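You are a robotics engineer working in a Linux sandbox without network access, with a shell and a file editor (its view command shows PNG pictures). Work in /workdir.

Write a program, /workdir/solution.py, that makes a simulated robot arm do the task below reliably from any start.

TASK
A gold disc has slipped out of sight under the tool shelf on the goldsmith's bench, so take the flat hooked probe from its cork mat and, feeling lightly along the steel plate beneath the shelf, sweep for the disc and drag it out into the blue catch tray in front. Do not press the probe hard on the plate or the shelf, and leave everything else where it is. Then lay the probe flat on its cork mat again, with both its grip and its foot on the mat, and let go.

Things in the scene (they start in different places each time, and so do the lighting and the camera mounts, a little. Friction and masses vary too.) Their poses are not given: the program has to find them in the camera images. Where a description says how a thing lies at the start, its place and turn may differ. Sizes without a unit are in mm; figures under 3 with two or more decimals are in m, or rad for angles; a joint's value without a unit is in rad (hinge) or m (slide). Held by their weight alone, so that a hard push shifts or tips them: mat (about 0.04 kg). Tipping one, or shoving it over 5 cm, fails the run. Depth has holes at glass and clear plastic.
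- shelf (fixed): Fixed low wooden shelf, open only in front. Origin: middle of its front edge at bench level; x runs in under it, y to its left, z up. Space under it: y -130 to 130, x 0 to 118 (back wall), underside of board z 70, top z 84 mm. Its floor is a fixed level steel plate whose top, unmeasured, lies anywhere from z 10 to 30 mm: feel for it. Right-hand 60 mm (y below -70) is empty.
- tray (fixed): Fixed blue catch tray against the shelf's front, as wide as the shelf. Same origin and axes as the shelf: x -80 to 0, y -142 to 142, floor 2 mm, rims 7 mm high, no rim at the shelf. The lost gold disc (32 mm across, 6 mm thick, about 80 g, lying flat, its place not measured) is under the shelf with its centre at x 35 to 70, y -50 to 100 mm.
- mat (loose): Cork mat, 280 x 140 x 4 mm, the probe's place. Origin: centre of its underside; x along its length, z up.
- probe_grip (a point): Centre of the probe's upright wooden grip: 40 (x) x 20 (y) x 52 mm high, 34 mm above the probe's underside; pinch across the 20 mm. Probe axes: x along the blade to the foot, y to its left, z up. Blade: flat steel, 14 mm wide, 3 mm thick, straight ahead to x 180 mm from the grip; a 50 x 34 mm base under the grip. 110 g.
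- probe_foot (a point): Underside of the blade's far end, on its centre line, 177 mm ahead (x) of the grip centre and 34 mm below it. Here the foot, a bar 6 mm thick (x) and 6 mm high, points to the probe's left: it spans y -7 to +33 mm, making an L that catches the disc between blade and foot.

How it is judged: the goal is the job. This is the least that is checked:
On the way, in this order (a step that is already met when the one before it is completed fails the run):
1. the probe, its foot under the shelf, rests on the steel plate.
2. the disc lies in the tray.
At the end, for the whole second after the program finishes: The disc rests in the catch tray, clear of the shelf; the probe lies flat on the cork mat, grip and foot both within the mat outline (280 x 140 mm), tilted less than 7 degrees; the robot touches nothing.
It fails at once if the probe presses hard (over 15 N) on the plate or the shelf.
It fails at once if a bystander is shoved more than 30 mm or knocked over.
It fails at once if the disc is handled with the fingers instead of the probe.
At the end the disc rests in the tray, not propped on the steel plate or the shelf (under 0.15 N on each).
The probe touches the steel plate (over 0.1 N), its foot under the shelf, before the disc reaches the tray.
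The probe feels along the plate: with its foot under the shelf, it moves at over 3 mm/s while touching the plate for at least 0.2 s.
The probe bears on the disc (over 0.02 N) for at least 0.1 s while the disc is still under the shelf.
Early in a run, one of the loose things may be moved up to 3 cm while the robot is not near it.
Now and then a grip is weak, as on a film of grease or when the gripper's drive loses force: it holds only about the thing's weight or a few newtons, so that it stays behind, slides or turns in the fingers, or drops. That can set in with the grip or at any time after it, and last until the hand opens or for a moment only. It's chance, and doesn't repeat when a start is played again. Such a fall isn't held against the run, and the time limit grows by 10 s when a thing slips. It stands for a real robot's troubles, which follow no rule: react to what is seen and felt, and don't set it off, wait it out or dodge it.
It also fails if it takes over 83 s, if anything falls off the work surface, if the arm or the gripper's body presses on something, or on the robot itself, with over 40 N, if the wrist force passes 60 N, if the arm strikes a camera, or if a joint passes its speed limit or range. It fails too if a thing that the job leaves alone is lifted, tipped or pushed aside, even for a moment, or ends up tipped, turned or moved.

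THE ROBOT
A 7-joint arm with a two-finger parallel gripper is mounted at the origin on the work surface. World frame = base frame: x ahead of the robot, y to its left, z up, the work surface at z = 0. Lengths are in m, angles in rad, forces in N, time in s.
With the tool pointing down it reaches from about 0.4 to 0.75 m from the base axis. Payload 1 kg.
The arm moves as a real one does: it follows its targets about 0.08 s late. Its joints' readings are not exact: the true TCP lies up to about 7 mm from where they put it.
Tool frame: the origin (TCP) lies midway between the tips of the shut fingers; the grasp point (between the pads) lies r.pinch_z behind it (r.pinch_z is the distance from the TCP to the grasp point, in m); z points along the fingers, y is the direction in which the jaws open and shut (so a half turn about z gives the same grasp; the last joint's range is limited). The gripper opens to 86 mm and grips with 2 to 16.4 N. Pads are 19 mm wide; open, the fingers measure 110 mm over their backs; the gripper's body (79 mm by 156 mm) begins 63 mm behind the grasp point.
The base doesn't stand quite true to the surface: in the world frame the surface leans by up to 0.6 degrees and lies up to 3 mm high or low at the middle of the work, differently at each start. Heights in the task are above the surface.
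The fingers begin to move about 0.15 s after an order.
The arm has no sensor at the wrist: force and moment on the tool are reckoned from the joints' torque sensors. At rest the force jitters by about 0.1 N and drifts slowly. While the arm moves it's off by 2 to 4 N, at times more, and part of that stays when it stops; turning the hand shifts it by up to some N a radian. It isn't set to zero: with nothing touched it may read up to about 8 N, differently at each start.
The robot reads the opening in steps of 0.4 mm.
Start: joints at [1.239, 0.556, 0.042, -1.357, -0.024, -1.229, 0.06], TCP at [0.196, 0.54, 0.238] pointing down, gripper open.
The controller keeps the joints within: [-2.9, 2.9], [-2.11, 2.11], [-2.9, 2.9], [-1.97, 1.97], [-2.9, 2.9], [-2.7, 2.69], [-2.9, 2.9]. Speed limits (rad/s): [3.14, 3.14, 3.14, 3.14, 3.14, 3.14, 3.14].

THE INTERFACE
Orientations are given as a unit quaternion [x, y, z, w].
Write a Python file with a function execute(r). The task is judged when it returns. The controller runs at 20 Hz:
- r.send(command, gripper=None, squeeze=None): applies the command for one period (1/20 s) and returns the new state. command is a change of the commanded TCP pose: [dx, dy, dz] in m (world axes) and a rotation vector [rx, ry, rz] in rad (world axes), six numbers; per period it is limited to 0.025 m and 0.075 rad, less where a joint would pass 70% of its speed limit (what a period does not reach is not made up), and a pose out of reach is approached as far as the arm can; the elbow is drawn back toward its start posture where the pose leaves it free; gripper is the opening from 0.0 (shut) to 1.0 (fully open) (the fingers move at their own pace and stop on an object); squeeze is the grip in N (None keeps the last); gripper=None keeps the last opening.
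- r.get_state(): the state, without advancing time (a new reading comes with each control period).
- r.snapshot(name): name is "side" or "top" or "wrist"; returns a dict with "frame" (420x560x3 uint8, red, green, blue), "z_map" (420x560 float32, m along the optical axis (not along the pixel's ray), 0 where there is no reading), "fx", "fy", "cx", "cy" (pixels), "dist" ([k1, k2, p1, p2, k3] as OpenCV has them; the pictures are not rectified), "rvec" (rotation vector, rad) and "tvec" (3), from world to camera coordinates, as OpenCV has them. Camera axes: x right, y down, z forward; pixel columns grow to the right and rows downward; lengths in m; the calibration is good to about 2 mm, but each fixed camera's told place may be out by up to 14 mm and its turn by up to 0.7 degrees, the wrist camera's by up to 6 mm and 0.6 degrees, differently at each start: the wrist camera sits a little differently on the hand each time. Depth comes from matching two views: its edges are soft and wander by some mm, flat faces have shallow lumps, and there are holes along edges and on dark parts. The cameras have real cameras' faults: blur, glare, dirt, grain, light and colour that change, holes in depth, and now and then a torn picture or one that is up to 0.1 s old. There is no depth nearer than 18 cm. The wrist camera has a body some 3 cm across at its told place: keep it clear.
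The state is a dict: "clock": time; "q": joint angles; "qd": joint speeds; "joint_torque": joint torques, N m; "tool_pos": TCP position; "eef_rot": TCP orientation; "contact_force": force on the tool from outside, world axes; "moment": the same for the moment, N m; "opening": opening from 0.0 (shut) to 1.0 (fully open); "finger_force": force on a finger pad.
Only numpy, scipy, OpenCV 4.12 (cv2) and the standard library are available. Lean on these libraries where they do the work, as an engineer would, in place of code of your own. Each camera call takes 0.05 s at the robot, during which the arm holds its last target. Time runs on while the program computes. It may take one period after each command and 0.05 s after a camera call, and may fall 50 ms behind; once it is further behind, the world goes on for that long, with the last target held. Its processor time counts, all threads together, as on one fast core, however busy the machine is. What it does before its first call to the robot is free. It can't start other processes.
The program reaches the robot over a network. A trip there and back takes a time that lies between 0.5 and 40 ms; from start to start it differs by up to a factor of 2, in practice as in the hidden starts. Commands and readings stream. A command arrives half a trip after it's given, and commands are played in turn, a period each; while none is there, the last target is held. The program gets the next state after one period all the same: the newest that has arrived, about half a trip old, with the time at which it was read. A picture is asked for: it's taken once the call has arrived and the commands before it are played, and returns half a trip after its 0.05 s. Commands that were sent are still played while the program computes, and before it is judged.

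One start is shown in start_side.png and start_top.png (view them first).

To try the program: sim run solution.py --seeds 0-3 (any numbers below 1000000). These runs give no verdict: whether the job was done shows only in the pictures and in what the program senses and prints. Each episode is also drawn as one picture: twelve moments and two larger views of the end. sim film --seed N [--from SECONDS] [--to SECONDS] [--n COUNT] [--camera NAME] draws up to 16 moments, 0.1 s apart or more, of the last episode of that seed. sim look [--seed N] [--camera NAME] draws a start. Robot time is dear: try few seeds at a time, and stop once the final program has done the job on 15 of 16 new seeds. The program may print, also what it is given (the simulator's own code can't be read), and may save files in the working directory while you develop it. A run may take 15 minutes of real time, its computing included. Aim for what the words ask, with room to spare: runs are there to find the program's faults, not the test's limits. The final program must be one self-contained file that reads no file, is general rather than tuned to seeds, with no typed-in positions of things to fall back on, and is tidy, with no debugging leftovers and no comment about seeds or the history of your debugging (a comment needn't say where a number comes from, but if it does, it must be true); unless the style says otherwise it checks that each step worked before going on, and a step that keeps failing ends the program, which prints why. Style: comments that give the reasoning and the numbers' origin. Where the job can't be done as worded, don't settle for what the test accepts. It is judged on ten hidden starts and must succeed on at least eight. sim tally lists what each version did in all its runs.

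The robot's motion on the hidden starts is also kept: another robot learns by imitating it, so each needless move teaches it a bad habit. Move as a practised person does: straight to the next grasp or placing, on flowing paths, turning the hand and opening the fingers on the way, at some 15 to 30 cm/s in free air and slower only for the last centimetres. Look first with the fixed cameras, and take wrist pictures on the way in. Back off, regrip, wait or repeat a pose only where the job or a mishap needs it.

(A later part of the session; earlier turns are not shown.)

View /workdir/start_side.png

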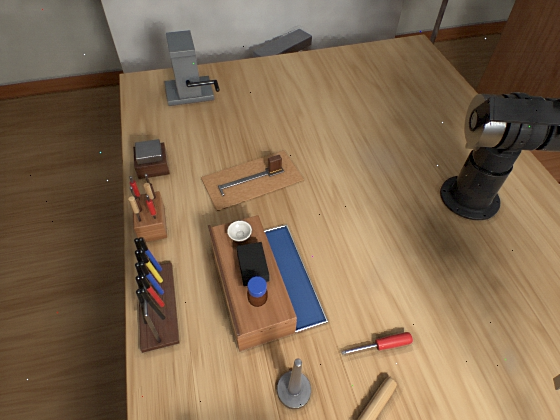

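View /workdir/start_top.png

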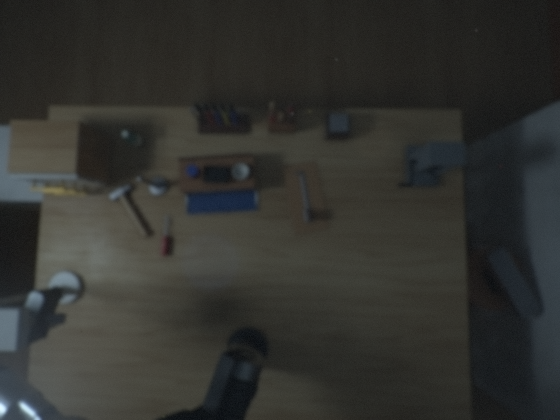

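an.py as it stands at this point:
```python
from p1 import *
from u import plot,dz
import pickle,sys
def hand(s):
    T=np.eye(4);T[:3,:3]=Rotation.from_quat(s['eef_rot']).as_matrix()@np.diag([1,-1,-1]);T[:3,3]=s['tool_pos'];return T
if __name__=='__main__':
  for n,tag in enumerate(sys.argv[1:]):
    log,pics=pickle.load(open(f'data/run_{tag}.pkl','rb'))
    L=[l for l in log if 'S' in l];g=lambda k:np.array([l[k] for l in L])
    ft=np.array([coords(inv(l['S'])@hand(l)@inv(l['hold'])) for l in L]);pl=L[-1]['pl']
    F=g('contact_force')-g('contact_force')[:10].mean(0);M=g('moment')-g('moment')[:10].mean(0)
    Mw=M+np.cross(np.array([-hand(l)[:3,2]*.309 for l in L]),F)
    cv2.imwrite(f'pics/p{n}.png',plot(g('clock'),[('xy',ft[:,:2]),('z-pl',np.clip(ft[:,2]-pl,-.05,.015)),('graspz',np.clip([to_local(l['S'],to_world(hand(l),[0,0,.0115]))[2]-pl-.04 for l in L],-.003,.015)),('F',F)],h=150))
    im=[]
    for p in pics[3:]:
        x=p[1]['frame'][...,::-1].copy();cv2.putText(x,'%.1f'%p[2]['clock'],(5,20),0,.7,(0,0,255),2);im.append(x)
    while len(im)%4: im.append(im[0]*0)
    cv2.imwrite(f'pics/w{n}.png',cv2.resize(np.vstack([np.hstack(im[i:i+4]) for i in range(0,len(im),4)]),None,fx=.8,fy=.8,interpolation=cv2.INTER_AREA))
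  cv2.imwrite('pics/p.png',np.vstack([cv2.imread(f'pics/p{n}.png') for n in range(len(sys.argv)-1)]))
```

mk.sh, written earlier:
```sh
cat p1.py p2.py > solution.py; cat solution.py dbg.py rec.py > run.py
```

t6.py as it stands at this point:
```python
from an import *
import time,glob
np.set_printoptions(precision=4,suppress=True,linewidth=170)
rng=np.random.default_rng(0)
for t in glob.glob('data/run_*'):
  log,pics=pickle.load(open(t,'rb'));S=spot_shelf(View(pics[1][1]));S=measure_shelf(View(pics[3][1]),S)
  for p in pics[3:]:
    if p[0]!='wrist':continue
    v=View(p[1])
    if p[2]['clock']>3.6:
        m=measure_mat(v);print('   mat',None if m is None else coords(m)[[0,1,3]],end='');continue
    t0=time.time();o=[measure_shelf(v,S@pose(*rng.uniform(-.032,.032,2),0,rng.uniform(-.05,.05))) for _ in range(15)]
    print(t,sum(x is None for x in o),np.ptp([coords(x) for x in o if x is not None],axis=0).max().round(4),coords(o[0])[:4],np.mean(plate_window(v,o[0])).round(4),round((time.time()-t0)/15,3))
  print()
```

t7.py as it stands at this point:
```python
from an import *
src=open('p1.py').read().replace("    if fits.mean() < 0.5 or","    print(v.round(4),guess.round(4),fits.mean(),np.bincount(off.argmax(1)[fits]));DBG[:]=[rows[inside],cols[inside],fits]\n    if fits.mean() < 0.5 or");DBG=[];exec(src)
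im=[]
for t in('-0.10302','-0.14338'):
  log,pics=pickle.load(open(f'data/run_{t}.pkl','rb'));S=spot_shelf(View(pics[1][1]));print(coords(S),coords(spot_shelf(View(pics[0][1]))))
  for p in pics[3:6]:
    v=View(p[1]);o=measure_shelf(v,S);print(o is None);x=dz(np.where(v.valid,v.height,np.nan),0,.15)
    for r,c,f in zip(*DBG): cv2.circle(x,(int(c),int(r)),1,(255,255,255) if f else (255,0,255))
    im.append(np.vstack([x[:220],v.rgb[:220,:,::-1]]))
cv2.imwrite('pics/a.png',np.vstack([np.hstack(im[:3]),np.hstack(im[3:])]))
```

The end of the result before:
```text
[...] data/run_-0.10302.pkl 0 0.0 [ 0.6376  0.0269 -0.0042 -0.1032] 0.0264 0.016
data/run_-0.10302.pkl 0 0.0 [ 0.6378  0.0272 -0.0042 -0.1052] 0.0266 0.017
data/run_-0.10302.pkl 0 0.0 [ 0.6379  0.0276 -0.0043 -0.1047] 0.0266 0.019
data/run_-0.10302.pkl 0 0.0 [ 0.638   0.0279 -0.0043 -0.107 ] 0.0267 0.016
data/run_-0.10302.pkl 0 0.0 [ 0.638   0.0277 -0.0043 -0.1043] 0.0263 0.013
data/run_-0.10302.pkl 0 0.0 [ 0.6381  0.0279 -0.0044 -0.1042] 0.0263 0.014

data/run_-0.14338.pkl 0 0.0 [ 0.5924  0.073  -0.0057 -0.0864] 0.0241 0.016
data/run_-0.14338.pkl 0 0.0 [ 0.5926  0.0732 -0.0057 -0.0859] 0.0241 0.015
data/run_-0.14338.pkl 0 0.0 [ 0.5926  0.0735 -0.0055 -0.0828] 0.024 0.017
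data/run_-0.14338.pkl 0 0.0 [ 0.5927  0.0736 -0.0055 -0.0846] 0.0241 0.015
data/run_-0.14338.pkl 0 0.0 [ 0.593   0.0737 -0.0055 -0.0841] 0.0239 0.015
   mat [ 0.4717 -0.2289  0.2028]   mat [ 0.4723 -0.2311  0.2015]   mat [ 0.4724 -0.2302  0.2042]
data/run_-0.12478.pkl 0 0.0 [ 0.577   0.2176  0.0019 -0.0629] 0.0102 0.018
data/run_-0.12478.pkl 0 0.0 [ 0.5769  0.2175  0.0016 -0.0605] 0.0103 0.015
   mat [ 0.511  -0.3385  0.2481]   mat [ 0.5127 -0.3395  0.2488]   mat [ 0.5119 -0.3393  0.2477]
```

```bash
cd /workdir; cat > flt.py <<'E'

_F={'t':None,'done':False}
_m=getattr(Job,_PH)
def _hook(s,*a):
    if _F['t'] is None: _F['t']=s.arm.state['clock']+_DL;print('FAULT',_KIND,'at %.1f'%_F['t'])
    return _m(s,*a)
setattr(Job,_PH,_hook)
_s=_Rec.send
def _send(s,c,g=None,q=None):
    t=s.r.get_state()['clock'];on=_F['t'] is not None and t>=_F['t'] and not _F['done']
    if on and (g>.3 or (_KIND=='drop' and t>_F['t']+1.0) or (_KIND=='blip' and t>_F['t']+.12)): _F['done']=True;on=False
    if on and _KIND=='drop': g=.32
    elif on: q=2
    o=_s(s,c,g,q)
    if on or (_KIND=='blip' and _F['t'] and t<_F['t']+.8): o=dict(o,finger_force=16.4,opening=min(o['opening'],.234))
    return o
_Rec.send=_send
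E
cat > f.sh <<'E'
# seed phase delay kind
(cat run.py; echo "_PH='$2';_DL=$3;_KIND='$4'"; cat flt.py) > runf.py; sim run runf.py --seeds $1 | grep -v "measure_[sm].*\["
E
sh mk.sh; sh f.sh 9 lift_clear 0 weak; sh f.sh 11 feel_plate 0.4 weak; sh f.sh 12 sweep_and_pull 0.5 weak; sh f.sh 13 lay_on_mat 0 weak;  sh f.sh 14 sweep_and_pull 2.0 drop
```

```text
seed 9: ran (27.84 s, 0.06 s of it while the program computed)
  peaks (forces smoothed over 0.04 s; joint_speed as a share of its limit): {'wrist_N': 10.15, 'joint_speed': 0.25}
  printed:
    4.0 measure_probe [ 0.6503 -0.2796  0.0002  0.1464  0.0108  0.0042]
    4.8 measure_probe [ 0.6516 -0.2792  0.0016  0.1601  0.0101  0.0054]
    FAULT weak at 5.9
    6.5 blade_pitch dip 0.241
    6.7 blade_pitch dip 0.249
    Slip at 6.7 s: the probe has turned in the fingers.
    8.9 measure_probe [ 0.6448 -0.2682  0.0012  0.1381  0.0098  0.0059]
    9.4 measure_probe [ 0.645  -0.2689  0.0015  0.1381  0.0103  0.0051]
    Slip at 10.7 s: the gripper has lost its force.
    12.8 measure_probe [ 0.6453 -0.2688  0.0011  0.136   0.0098  0.0059]
    13.3 measure_probe [ 0.6453 -0.2692  0.0015  0.1365  0.0104  0.0049]
    15.0 blade_pitch dip 0.040
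    16.0 blade_pitch dip 0.008
    18.9 plate seen 0.0265 felt 0.023486086659133435 at 0.0212
    22.5 blade_pitch dip 0.013
    22.5 disc_gap 0.0165
    23.5 blade_pitch dip -0.010
    26.0 measure_probe [ 0.6446 -0.2808  0.0012  0.144   0.0097  0.006 ]
    Done: the probe is on its mat, the disc in the tray about 16 mm from the plate.
    tag -0.10302
seed 9 drawn, picture: /workdir/pics/film_20_9.png
1 run
seed 11: ran (37.73 s, 0.06 s of it while the program computed)
  peaks (forces smoothed over 0.04 s; joint_speed as a share of its limit): {'wrist_N': 4.54, 'joint_speed': 0.26}
  printed:
    3.0 measure_shelf None
    3.2 measure_shelf None
    4.5 measure_probe [ 0.596  -0.4061 -0.0019 -0.2162  0.007  -0.0039]
    5.3 measure_probe [ 0.598  -0.4048 -0.0022 -0.2028  0.0084 -0.0034]
    7.0 blade_pitch dip 0.018
    8.0 blade_pitch dip -0.022
    FAULT weak at 8.4
    Slip at 9.0 s: the probe has left the fingers.
    10.6 measure_probe [ 0.6219 -0.1074  0.0035  0.0995 -0.042  -0.0054]
    11.5 measure_probe [ 0.6224 -0.1084  0.0032  0.0943 -0.0435 -0.0059]
    13.4 blade_pitch dip -0.012
    13.4 disc_gap None
    13.4 disc_gap None
    13.7 blade_pitch dip -0.020
    17.3 plate seen 0.0105 felt None at -0.0024
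    The plate wasn't felt.
    18.9 blade_pitch dip -0.052
    18.9 disc_gap None
    18.9 disc_gap None
    19.2 blade_pitch dip -0.072
    22.9 plate seen 0.0105 felt None at -0.0021
    The plate wasn't felt.
    24.4 blade_pitch dip -0.053
    24.4 disc_gap None
    24.4 disc_gap None
    24.8 blade_pitch dip -0.052
    28.2 plate seen 0.0105 felt 0.007522110387682915 at -0.0016
    32.1 blade_pitch dip -0.007
    32.1 disc_gap 0.0287
    33.1 blade_pitch dip 0.002
    35.9 measure_probe [ 0.5871 -0.4181 -0.0027 -0.2419  0.0085 -0.0031]
    Done: the probe is on its mat, the disc in the tray about 29 mm from the plate.
    tag -0.10609
seed 11 drawn, picture: /workdir/pics/film_21_11.png
1 run
seed 12: ran (28.02 s, 0.06 s of it while the program computed)
  peaks (forces smoothed over 0.04 s; joint_speed as a share of its limit): {'wrist_N': 9.45, 'joint_speed': 0.28}
  printed:
    3.7 measure_probe [ 0.6044 -0.2011  0.005  -0.1259  0.0072  0.0056]
    4.5 measure_probe [ 0.6066 -0.2011  0.0061 -0.1131  0.0063  0.0065]
    Slip at 6.0 s: the probe has left the fingers.
    7.6 measure_probe [ 0.6026 -0.198   0.006  -0.1172  0.0068  0.0069]
    8.3 measure_probe [ 0.6037 -0.1992  0.0062 -0.1148  0.0063  0.0062]
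    9.9 blade_pitch dip 0.000
    11.1 blade_pitch dip 0.005
    13.5 plate seen 0.0234 felt 0.024616257886115926 at 0.0226
    FAULT weak at 14.0
    17.1 blade_pitch dip 0.234
    17.4 blade_pitch dip 0.241
    Slip at 17.4 s: the probe has turned in the fingers.
    20.0 measure_probe [ 0.4746  0.0536  0.0112 -0.088  -0.0444 -0.0039]
    20.0 measure_mat None
    20.6 measure_probe [ 0.4764  0.0539  0.0146 -0.0833 -0.0619 -0.0052]
    22.2 blade_pitch dip 0.009
    22.2 disc_gap 0.0159
    23.2 blade_pitch dip 0.021
    26.2 measure_probe [ 0.5903 -0.2228  0.0061 -0.1654  0.0067  0.0069]
    Done: the probe is on its mat, the disc in the tray about 16 mm from the plate.
    tag -0.12193
seed 12 drawn, picture: /workdir/pics/film_22_12.png
1 run
seed 13: ran (24.72 s, 0.11 s of it while the program computed)
  peaks (forces smoothed over 0.04 s; joint_speed as a share of its limit): {'wrist_N': 6.69, 'joint_speed': 0.24}
  printed:
    4.3 measure_probe [ 0.5498 -0.366   0.0017  0.133   0.0084  0.0094]
    5.1 measure_probe [ 0.5513 -0.3659  0.0032  0.1456  0.0066  0.0099]
    6.7 blade_pitch dip 0.051
    8.1 blade_pitch dip 0.016
    10.7 plate seen 0.0168 felt 0.017411647578319492 at 0.0154
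    14.3 blade_pitch dip 0.007
    14.3 disc_gap 0.0155
    FAULT weak at 14.3
    15.4 blade_pitch dip 0.307
    15.7 blade_pitch dip 0.306
    Slip at 15.7 s: the probe has turned in the fingers.
    18.1 measure_probe [ 0.5562 -0.2321 -0.0013  0.1367  0.0091  0.0085]
    18.7 measure_probe [ 0.5566 -0.2324 -0.0006  0.1386  0.0091  0.0078]
    20.2 blade_pitch dip 0.020
    22.9 measure_probe [ 0.5442 -0.3347  0.0028  0.1568  0.0067  0.0106]
    Done: the probe is on its mat, the disc in the tray about 16 mm from the plate.
    tag -0.10459
seed 13 drawn, picture: /workdir/pics/film_23_13.png
1 run
seed 14: ran (20.61 s, 0.06 s of it while the program computed)
  peaks (forces smoothed over 0.04 s; joint_speed as a share of its limit): {'wrist_N': 4.89, 'joint_speed': 0.23}
  printed:
    4.3 measure_probe [ 0.5363 -0.3198  0.0003 -0.2007  0.0061  0.0078]
    5.1 measure_probe [ 0.5384 -0.3193  0.0025 -0.1871  0.0039  0.009 ]
    6.8 blade_pitch dip 0.033
    8.6 blade_pitch dip -0.005
    11.0 plate seen 0.0194 felt 0.02190517629281378 at 0.0199
    FAULT drop at 13.0
    Slip at 14.1 s: the gripper has lost its force.
    16.8 measure_probe None
    17.3 measure_probe None
    17.8 measure_probe None
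    18.3 measure_probe None
    Stopped: the wrist camera can't find the probe standing upright.
    tag -0.13379
seed 14 drawn, picture: /workdir/pics/film_24_14.png
1 run
```

```bash
cd /workdir; python3 an.py -0.10609 -0.13379; cat > t8.py <<'E'
from an import *
np.set_printoptions(precision=2,suppress=True,linewidth=170)
for t,a,b in(('-0.10302',9.8,11.2),('-0.12193',5.,6.3),('-0.10609',8.3,9.2)):
    log,pics=pickle.load(open(f'data/run_{t}.pkl','rb'));print(np.array([[l['clock'],l['opening'],l['finger_force'],l['tool_pos'][2]*100] for l in log if a<l['clock']<b]).T)
E
python3 t8.py
```

View /workdir/pics/p.png

View /workdir/pics/w0.png

View /workdir/pics/w1.png

```text
[[ 9.81  9.86  9.91  9.96 10.01 10.06 10.11 10.16 10.21 10.26 10.31 10.36 10.41 10.46 10.51 10.56 10.61 10.66 10.71 10.76 10.81 10.86 10.91 10.96 11.01 11.06 11.11
  11.16]
 [ 0.65  0.65  0.65  0.65  0.65  0.65  0.65  0.65  0.65  0.61  0.53  0.44  0.33  0.23  0.23  0.23  0.23  0.23  0.23  0.23  0.23  0.23  0.23  0.23  0.23  0.23  0.23
   0.23]
 [ 0.    0.    0.    0.    0.    0.    0.    0.    0.    0.    0.    0.    0.   12.89 16.4  16.4  16.4  16.4   4.78  3.98  3.9   3.89  3.88  3.88  3.88  3.88  3.88
   3.89]
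 [ 6.87  6.39  5.88  5.38  4.88  4.4   3.96  3.6   3.35  3.2   3.15  3.16  3.18  3.17  3.17  3.17  3.17  3.17  3.17  3.21  3.35  3.45  3.47  3.46  3.45  3.44  3.43
   3.43]]
[[ 5.04  5.09  5.14  5.19  5.24  5.29  5.34  5.39  5.44  5.49  5.54  5.59  5.64  5.69  5.74  5.79  5.84  5.89  5.94  5.99  6.04  6.09  6.14  6.19  6.24  6.29]
 [ 0.65  0.65  0.65  0.65  0.65  0.65  0.61  0.53  0.44  0.33  0.23  0.23  0.23  0.23  0.23  0.23  0.23  0.23  0.23  0.23  0.1   0.04  0.01  0.    0.04  0.12]
 [ 0.    0.    0.    0.    0.    0.    0.    0.    0.    0.   15.1  16.33 16.33 16.33 13.21  8.47  8.04  7.99  7.99  7.96  0.    0.    0.    0.    0.    0.  ]
 [ 5.74  5.25  4.78  4.35  4.    3.75  3.61  3.55  3.55  3.53  3.51  3.51  3.51  3.51  3.51  3.62  3.97  4.49  5.12  5.83  6.59  7.29  7.72  7.75  7.66  7.73]]
[[ 8.34  8.39  8.44  8.49  8.54  8.59  8.64  8.69  8.74  8.79  8.84  8.89  8.94  8.99  9.04  9.09  9.14  9.19]
 [ 0.23  0.23  0.23  0.23  0.23  0.23  0.23  0.23  0.23  0.23  0.23  0.23  0.23  0.23  0.16  0.05  0.02  0.01]
 [16.36 16.36 16.36  2.    2.    2.02  2.    2.    2.01  2.    2.    2.    2.    2.    0.    0.    0.    0.  ]
 [ 8.45  8.61  8.73  8.69  8.65  8.62  8.56  8.53  8.48  8.39  8.18  7.93  7.65  7.31  6.94  6.64  6.39  6.35]]
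```

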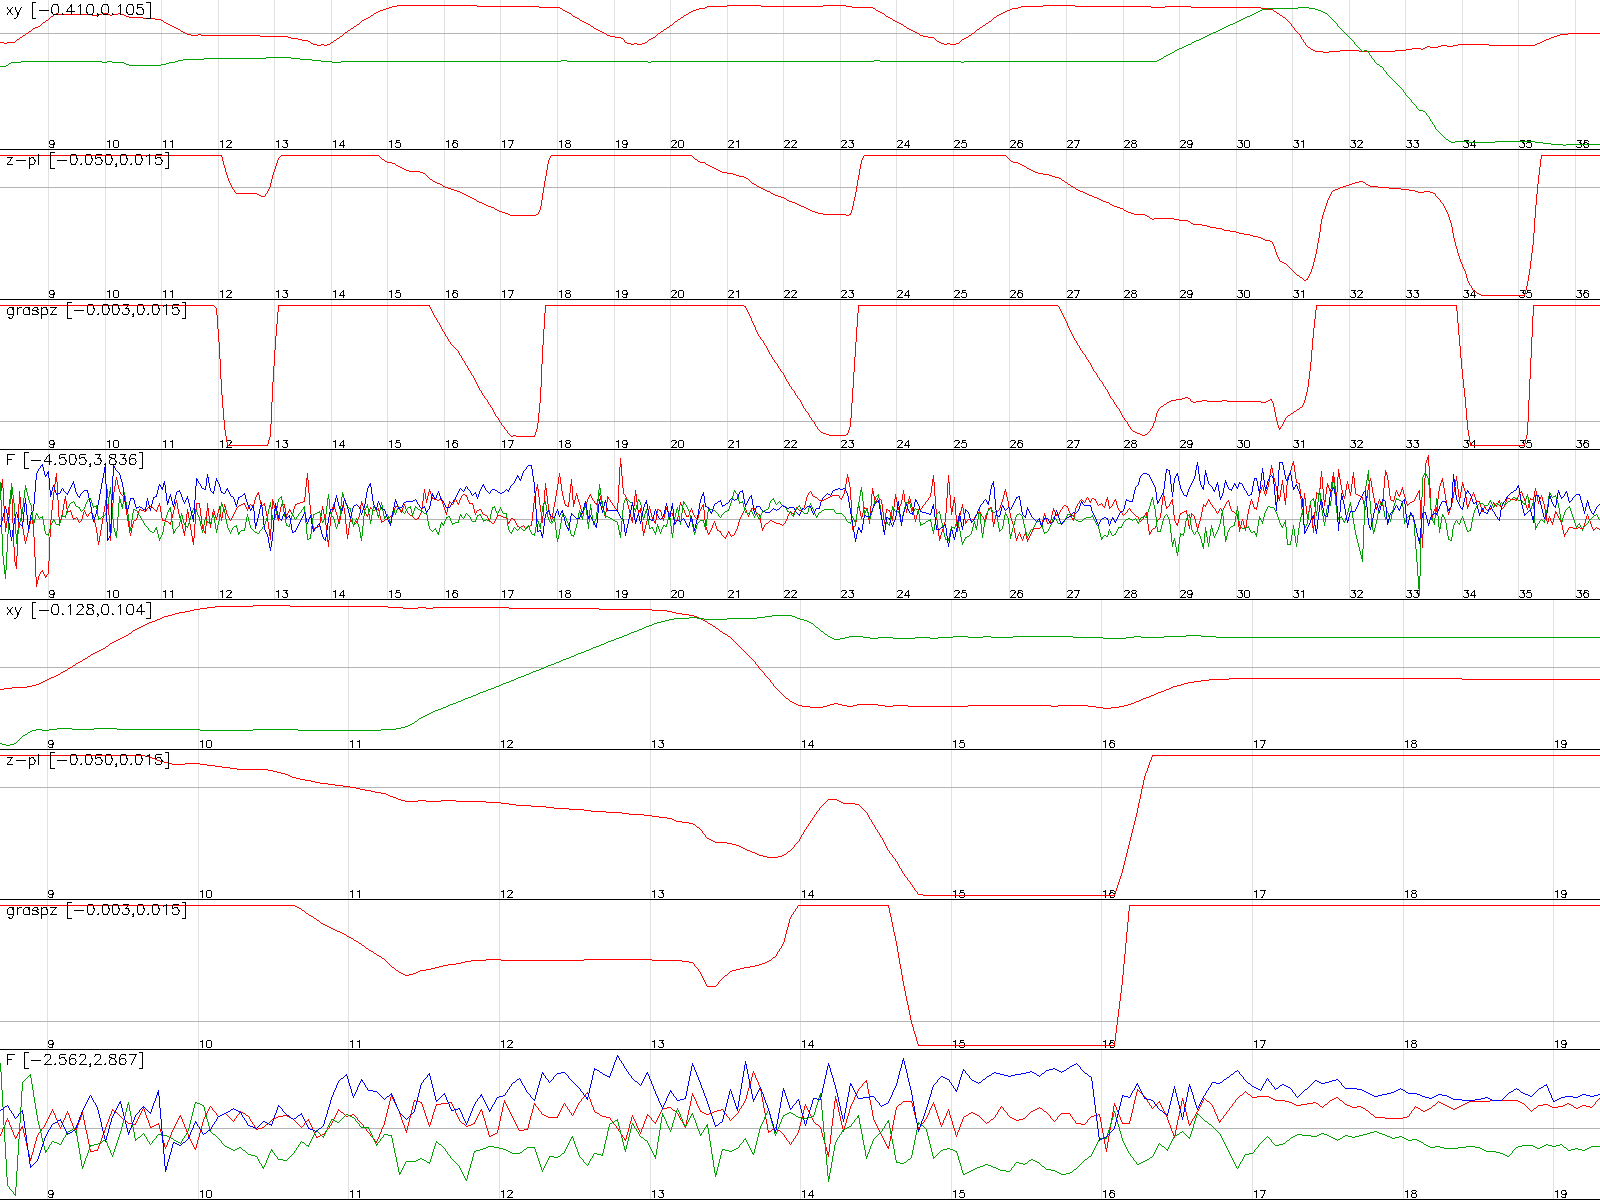

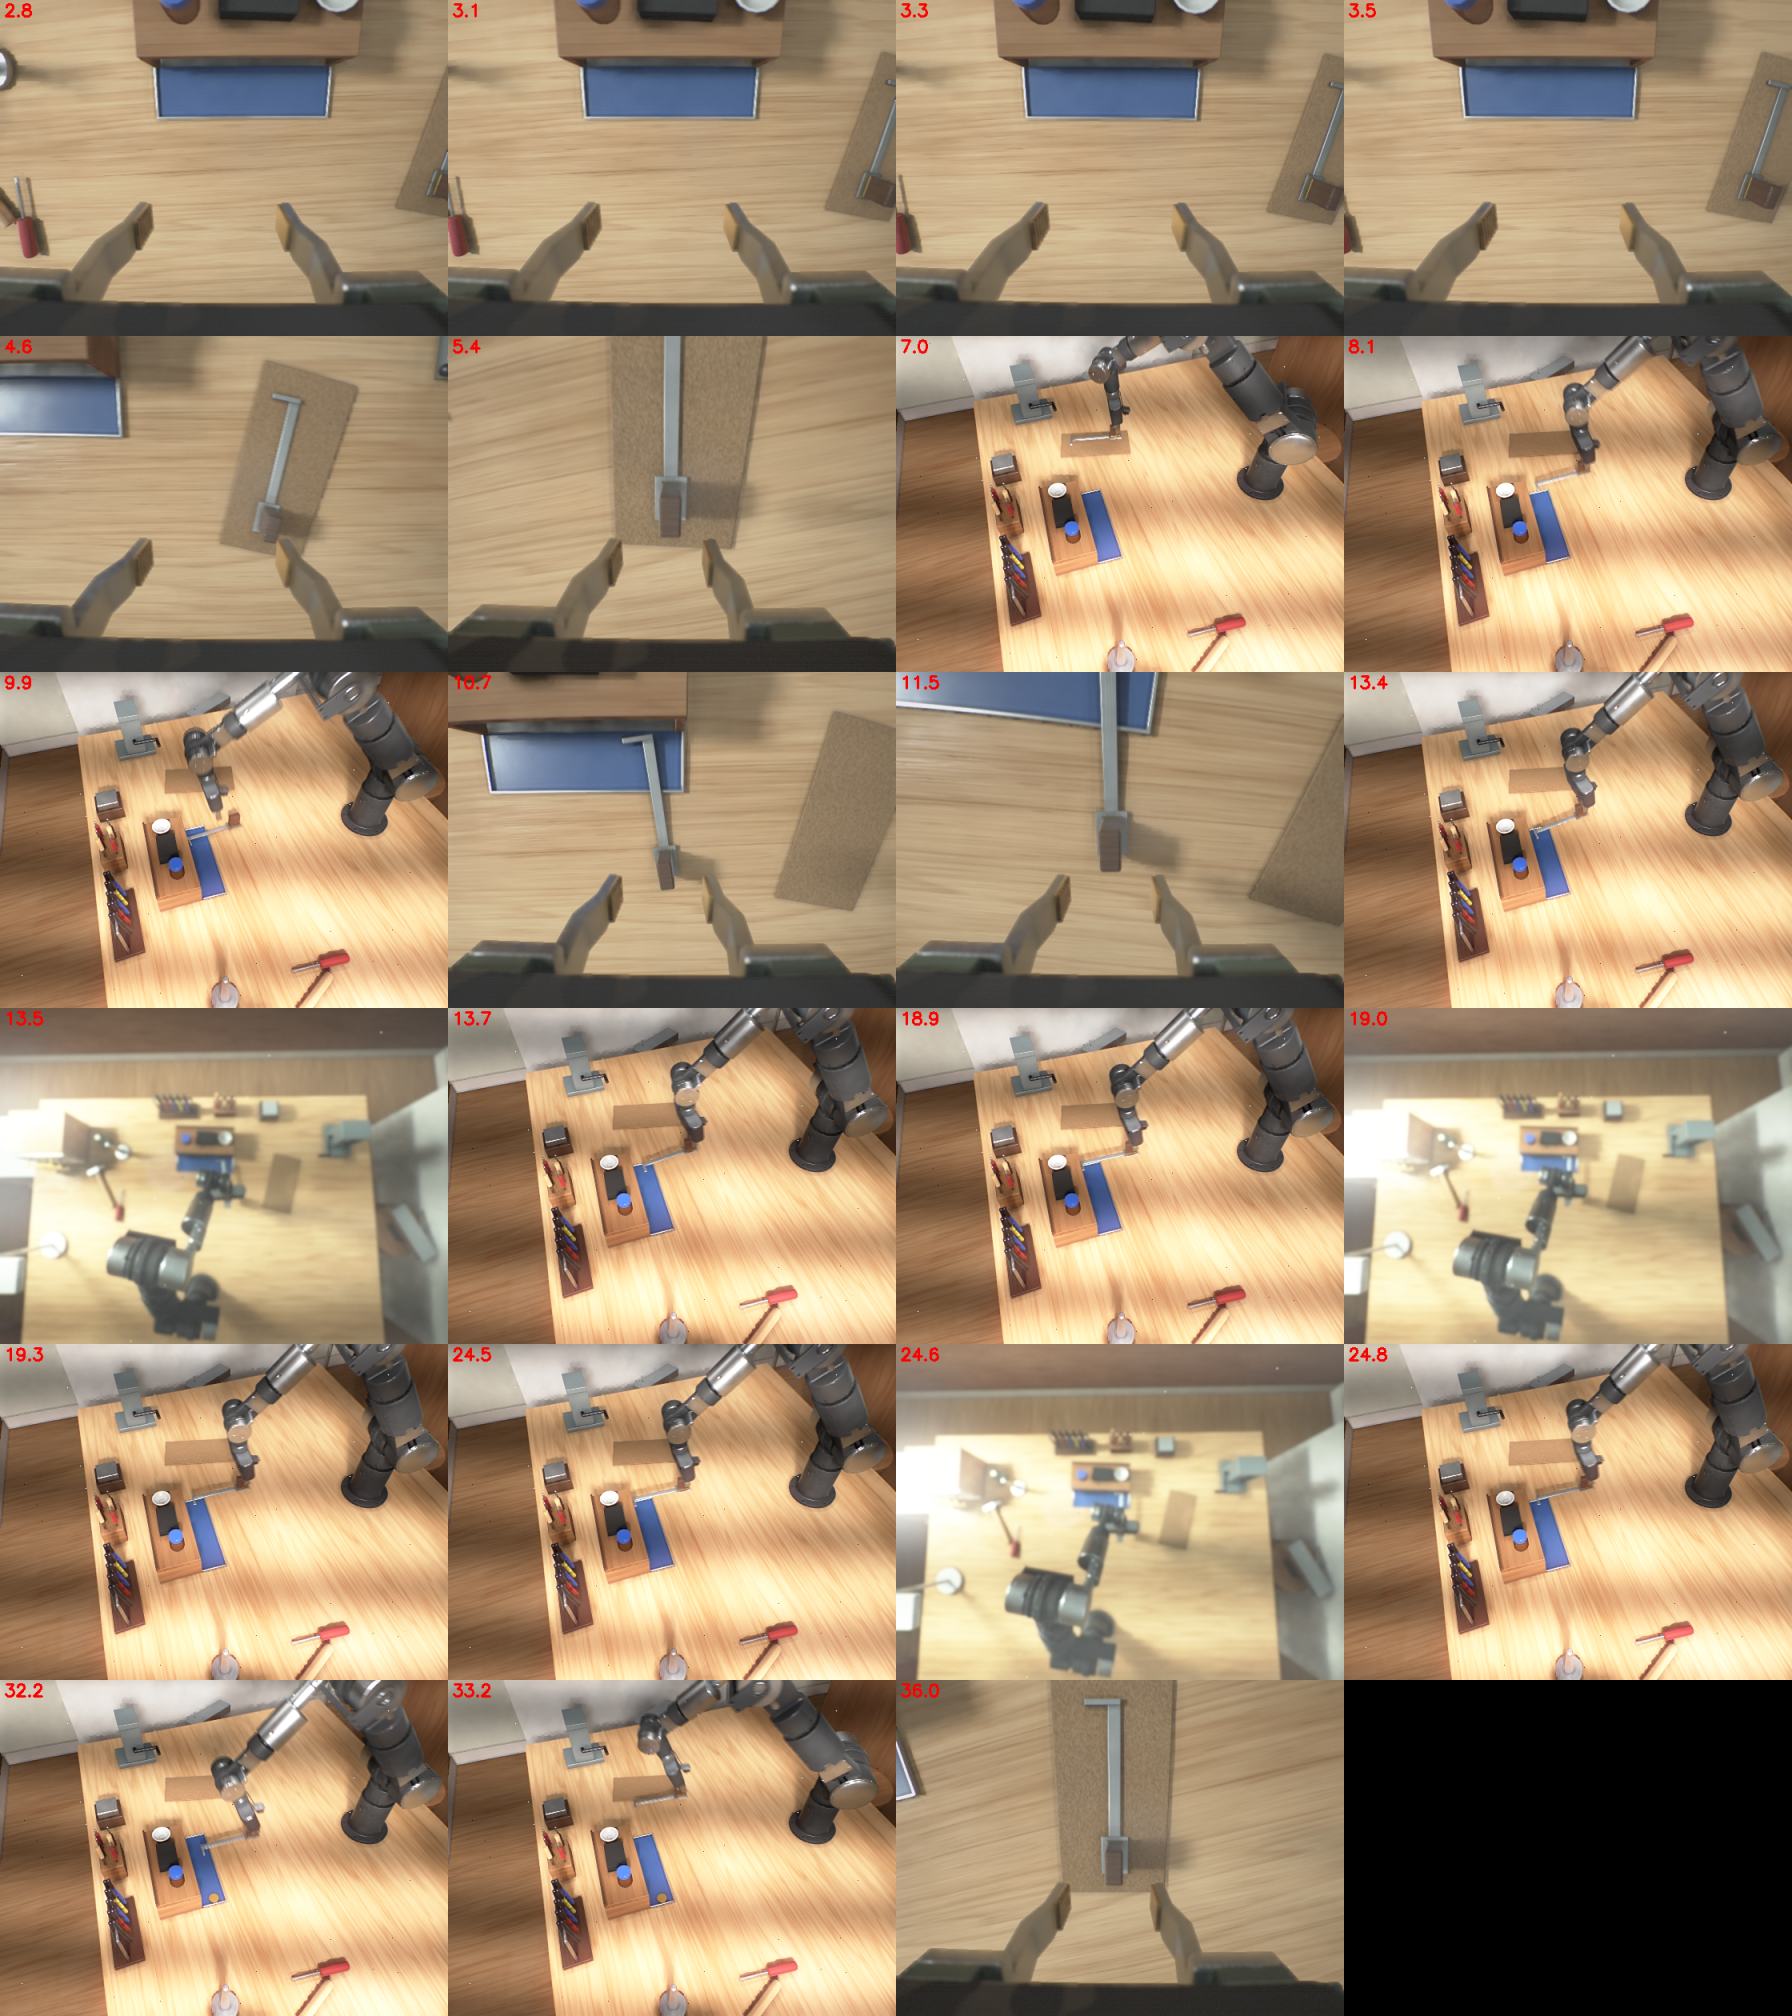

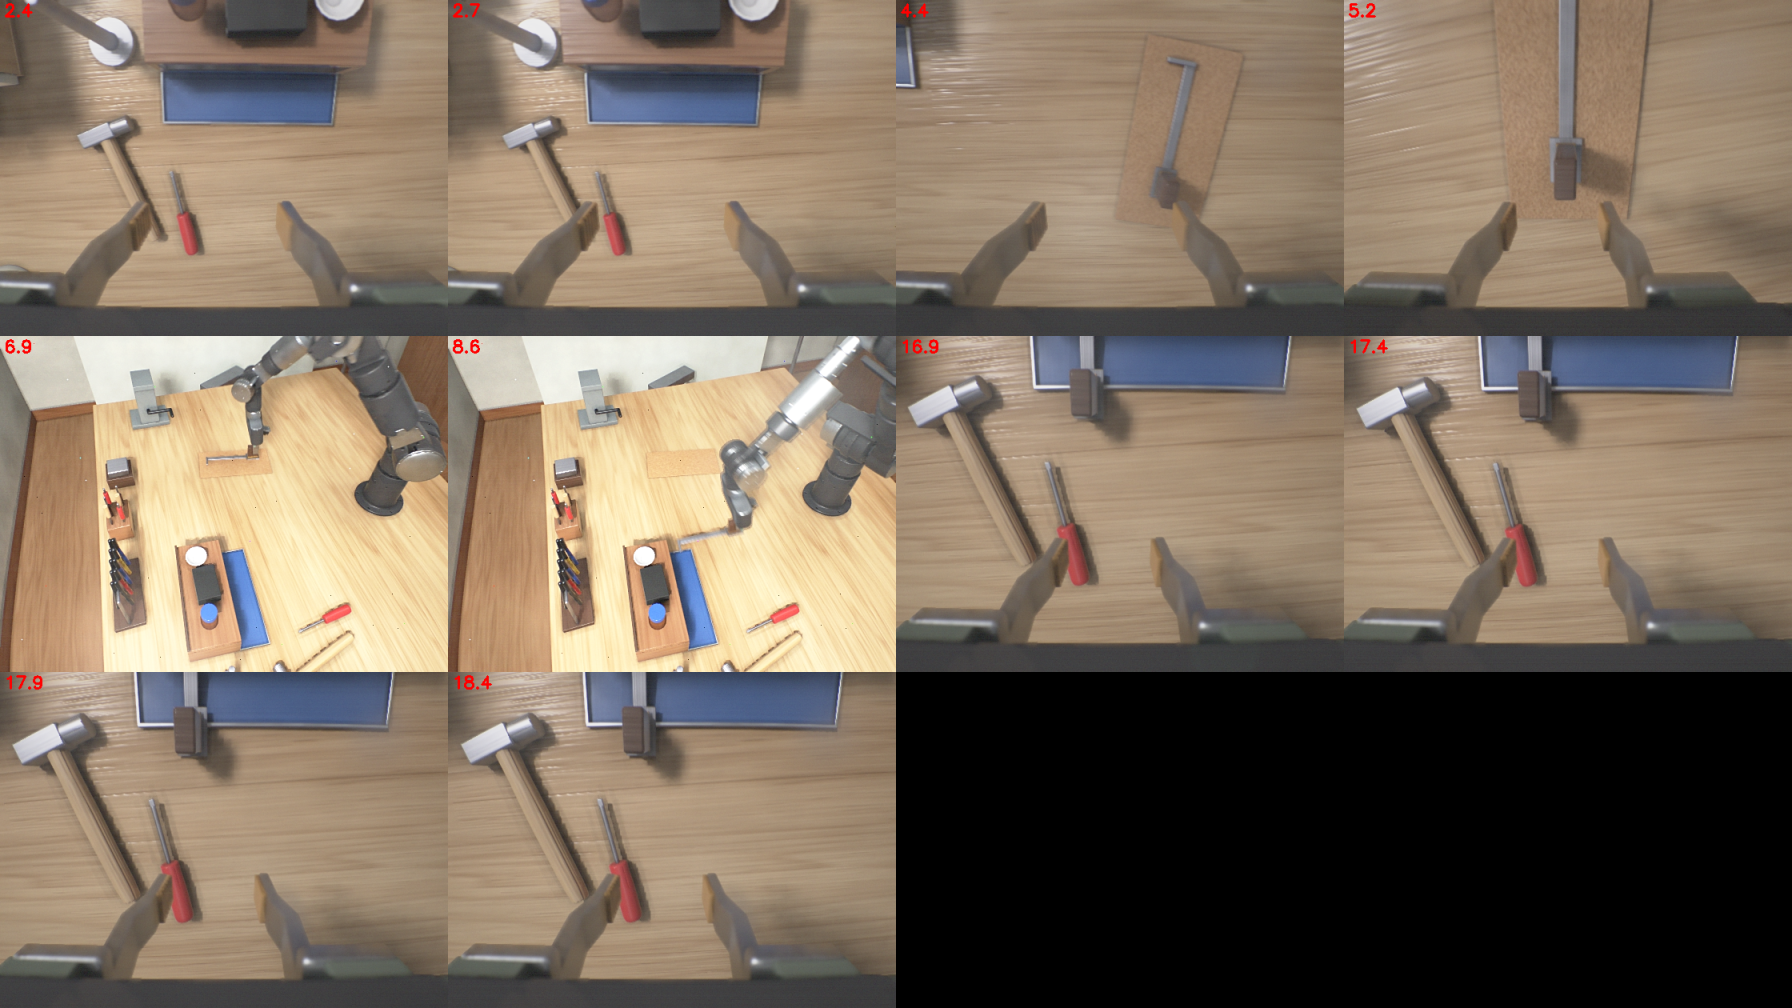

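```bash
cd /workdir; sed -i "s/for t in('-0.10302','-0.14338')/for t in('-0.10609','-0.13379')/; s/< 0.5 or/< 0.6 or/g; s/inside/edge/g" t7.py; python3 t7.py; cat > t9.py <<'E'
from an import *
import glob
im=np.zeros((700,700,3),'u1')
for t in glob.glob('data/run_*'):
  log,pics=pickle.load(open(t,'rb'));v=View(pics[3][1]);S=log[-1]['S'];p=to_local(inv(v.bench)@S,v.points[(v.smooth_height(3)>.008)&v.valid])
  q=p[(p[:,0]<-.085)&(p[:,0]>-.3)&(p[:,1]>-.1)];T=View(pics[1][1]);m=T.points[T.valid];m=m[(abs(m[:,0]-.62)<.08)&(abs(m[:,1]-.43)<.08)]
  print(t,coords(S)[[0,1,3]].round(3),'nearest y %.3f'%q[:,1].min(),'x %.3f'%q[q[:,1].argmin(),0],'h %.3f'%np.percentile(q[:,2],99),'mandrel %.3f'%m[:,2].max())
E
python3 t9.py
```

View /workdir/pics/a.png

```text
[ 6.31957724e-01 -1.70983565e-02 -4.32141317e-04 -4.33216333e-02
  1.86304826e-03 -4.80518103e-03] [ 0.66146068 -0.02431839  0.00156241 -0.03530022 -0.00503001 -0.00107116]
[ 0.6926 -0.0214 -0.0456 -0.0037] [ 0.6969 -0.02   -0.0434] 0.9952380952380953 [  0  37 136  36]
False
[ 0.6925 -0.0214 -0.0449 -0.0042] [ 0.6969 -0.02   -0.0434] 0.990521327014218 [  0  37 136  36]
True
[ 0.6929 -0.0212 -0.0445 -0.004 ] [ 0.6969 -0.02   -0.0434] 0.990521327014218 [  0  36 136  37]
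True
[ 0.60815655  0.21943517  0.00333103 -0.05656325 -0.00543925 -0.00522241] [ 0.6195348   0.20571421 -0.00309637 -0.06241206 -0.00858917 -0.00683463]
[ 0.6618  0.2047 -0.067  -0.0025] [ 0.673   0.2157 -0.0566] 0.9732142857142857 [  0  42 135  41]
False
[ 0.6619  0.2052 -0.0714 -0.0024] [ 0.673   0.2157 -0.0566] 0.990909090909091 [  0  41 134  43]
False
True
data/run_-0.10459.pkl [0.605 0.06  0.116] nearest y -0.099 x -0.204 h 0.226 mandrel 0.169
data/run_-0.14377.pkl [ 0.602  0.062 -0.028] nearest y -0.100 x -0.276 h 0.216 mandrel 0.167
data/run_-0.11620.pkl [ 0.535  0.062 -0.067] nearest y -0.098 x -0.299 h 0.221 mandrel 0.032
data/run_-0.15410.pkl [0.608 0.035 0.063] nearest y -0.098 x -0.226 h 0.233 mandrel 0.166
data/run_-0.10302.pkl [ 0.638  0.029 -0.103] nearest y -0.100 x -0.172 h 0.225 mandrel 0.171
data/run_-0.12193.pkl [ 0.514  0.11  -0.082] nearest y -0.099 x -0.235 h 0.199 mandrel 0.173
data/run_-0.10609.pkl [ 0.632 -0.017 -0.045] nearest y -0.098 x -0.244 h 0.229 mandrel 0.166
data/run_-0.13379.pkl [ 0.6    0.21  -0.069] nearest y -0.099 x -0.226 h 0.215 mandrel 0.165
data/run_-0.14338.pkl [ 0.593  0.07  -0.084] nearest y -0.099 x -0.217 h 0.222 mandrel 0.163
data/run_-0.12478.pkl [ 0.577  0.215 -0.062] nearest y -0.099 x -0.225 h 0.151 mandrel 0.171
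```

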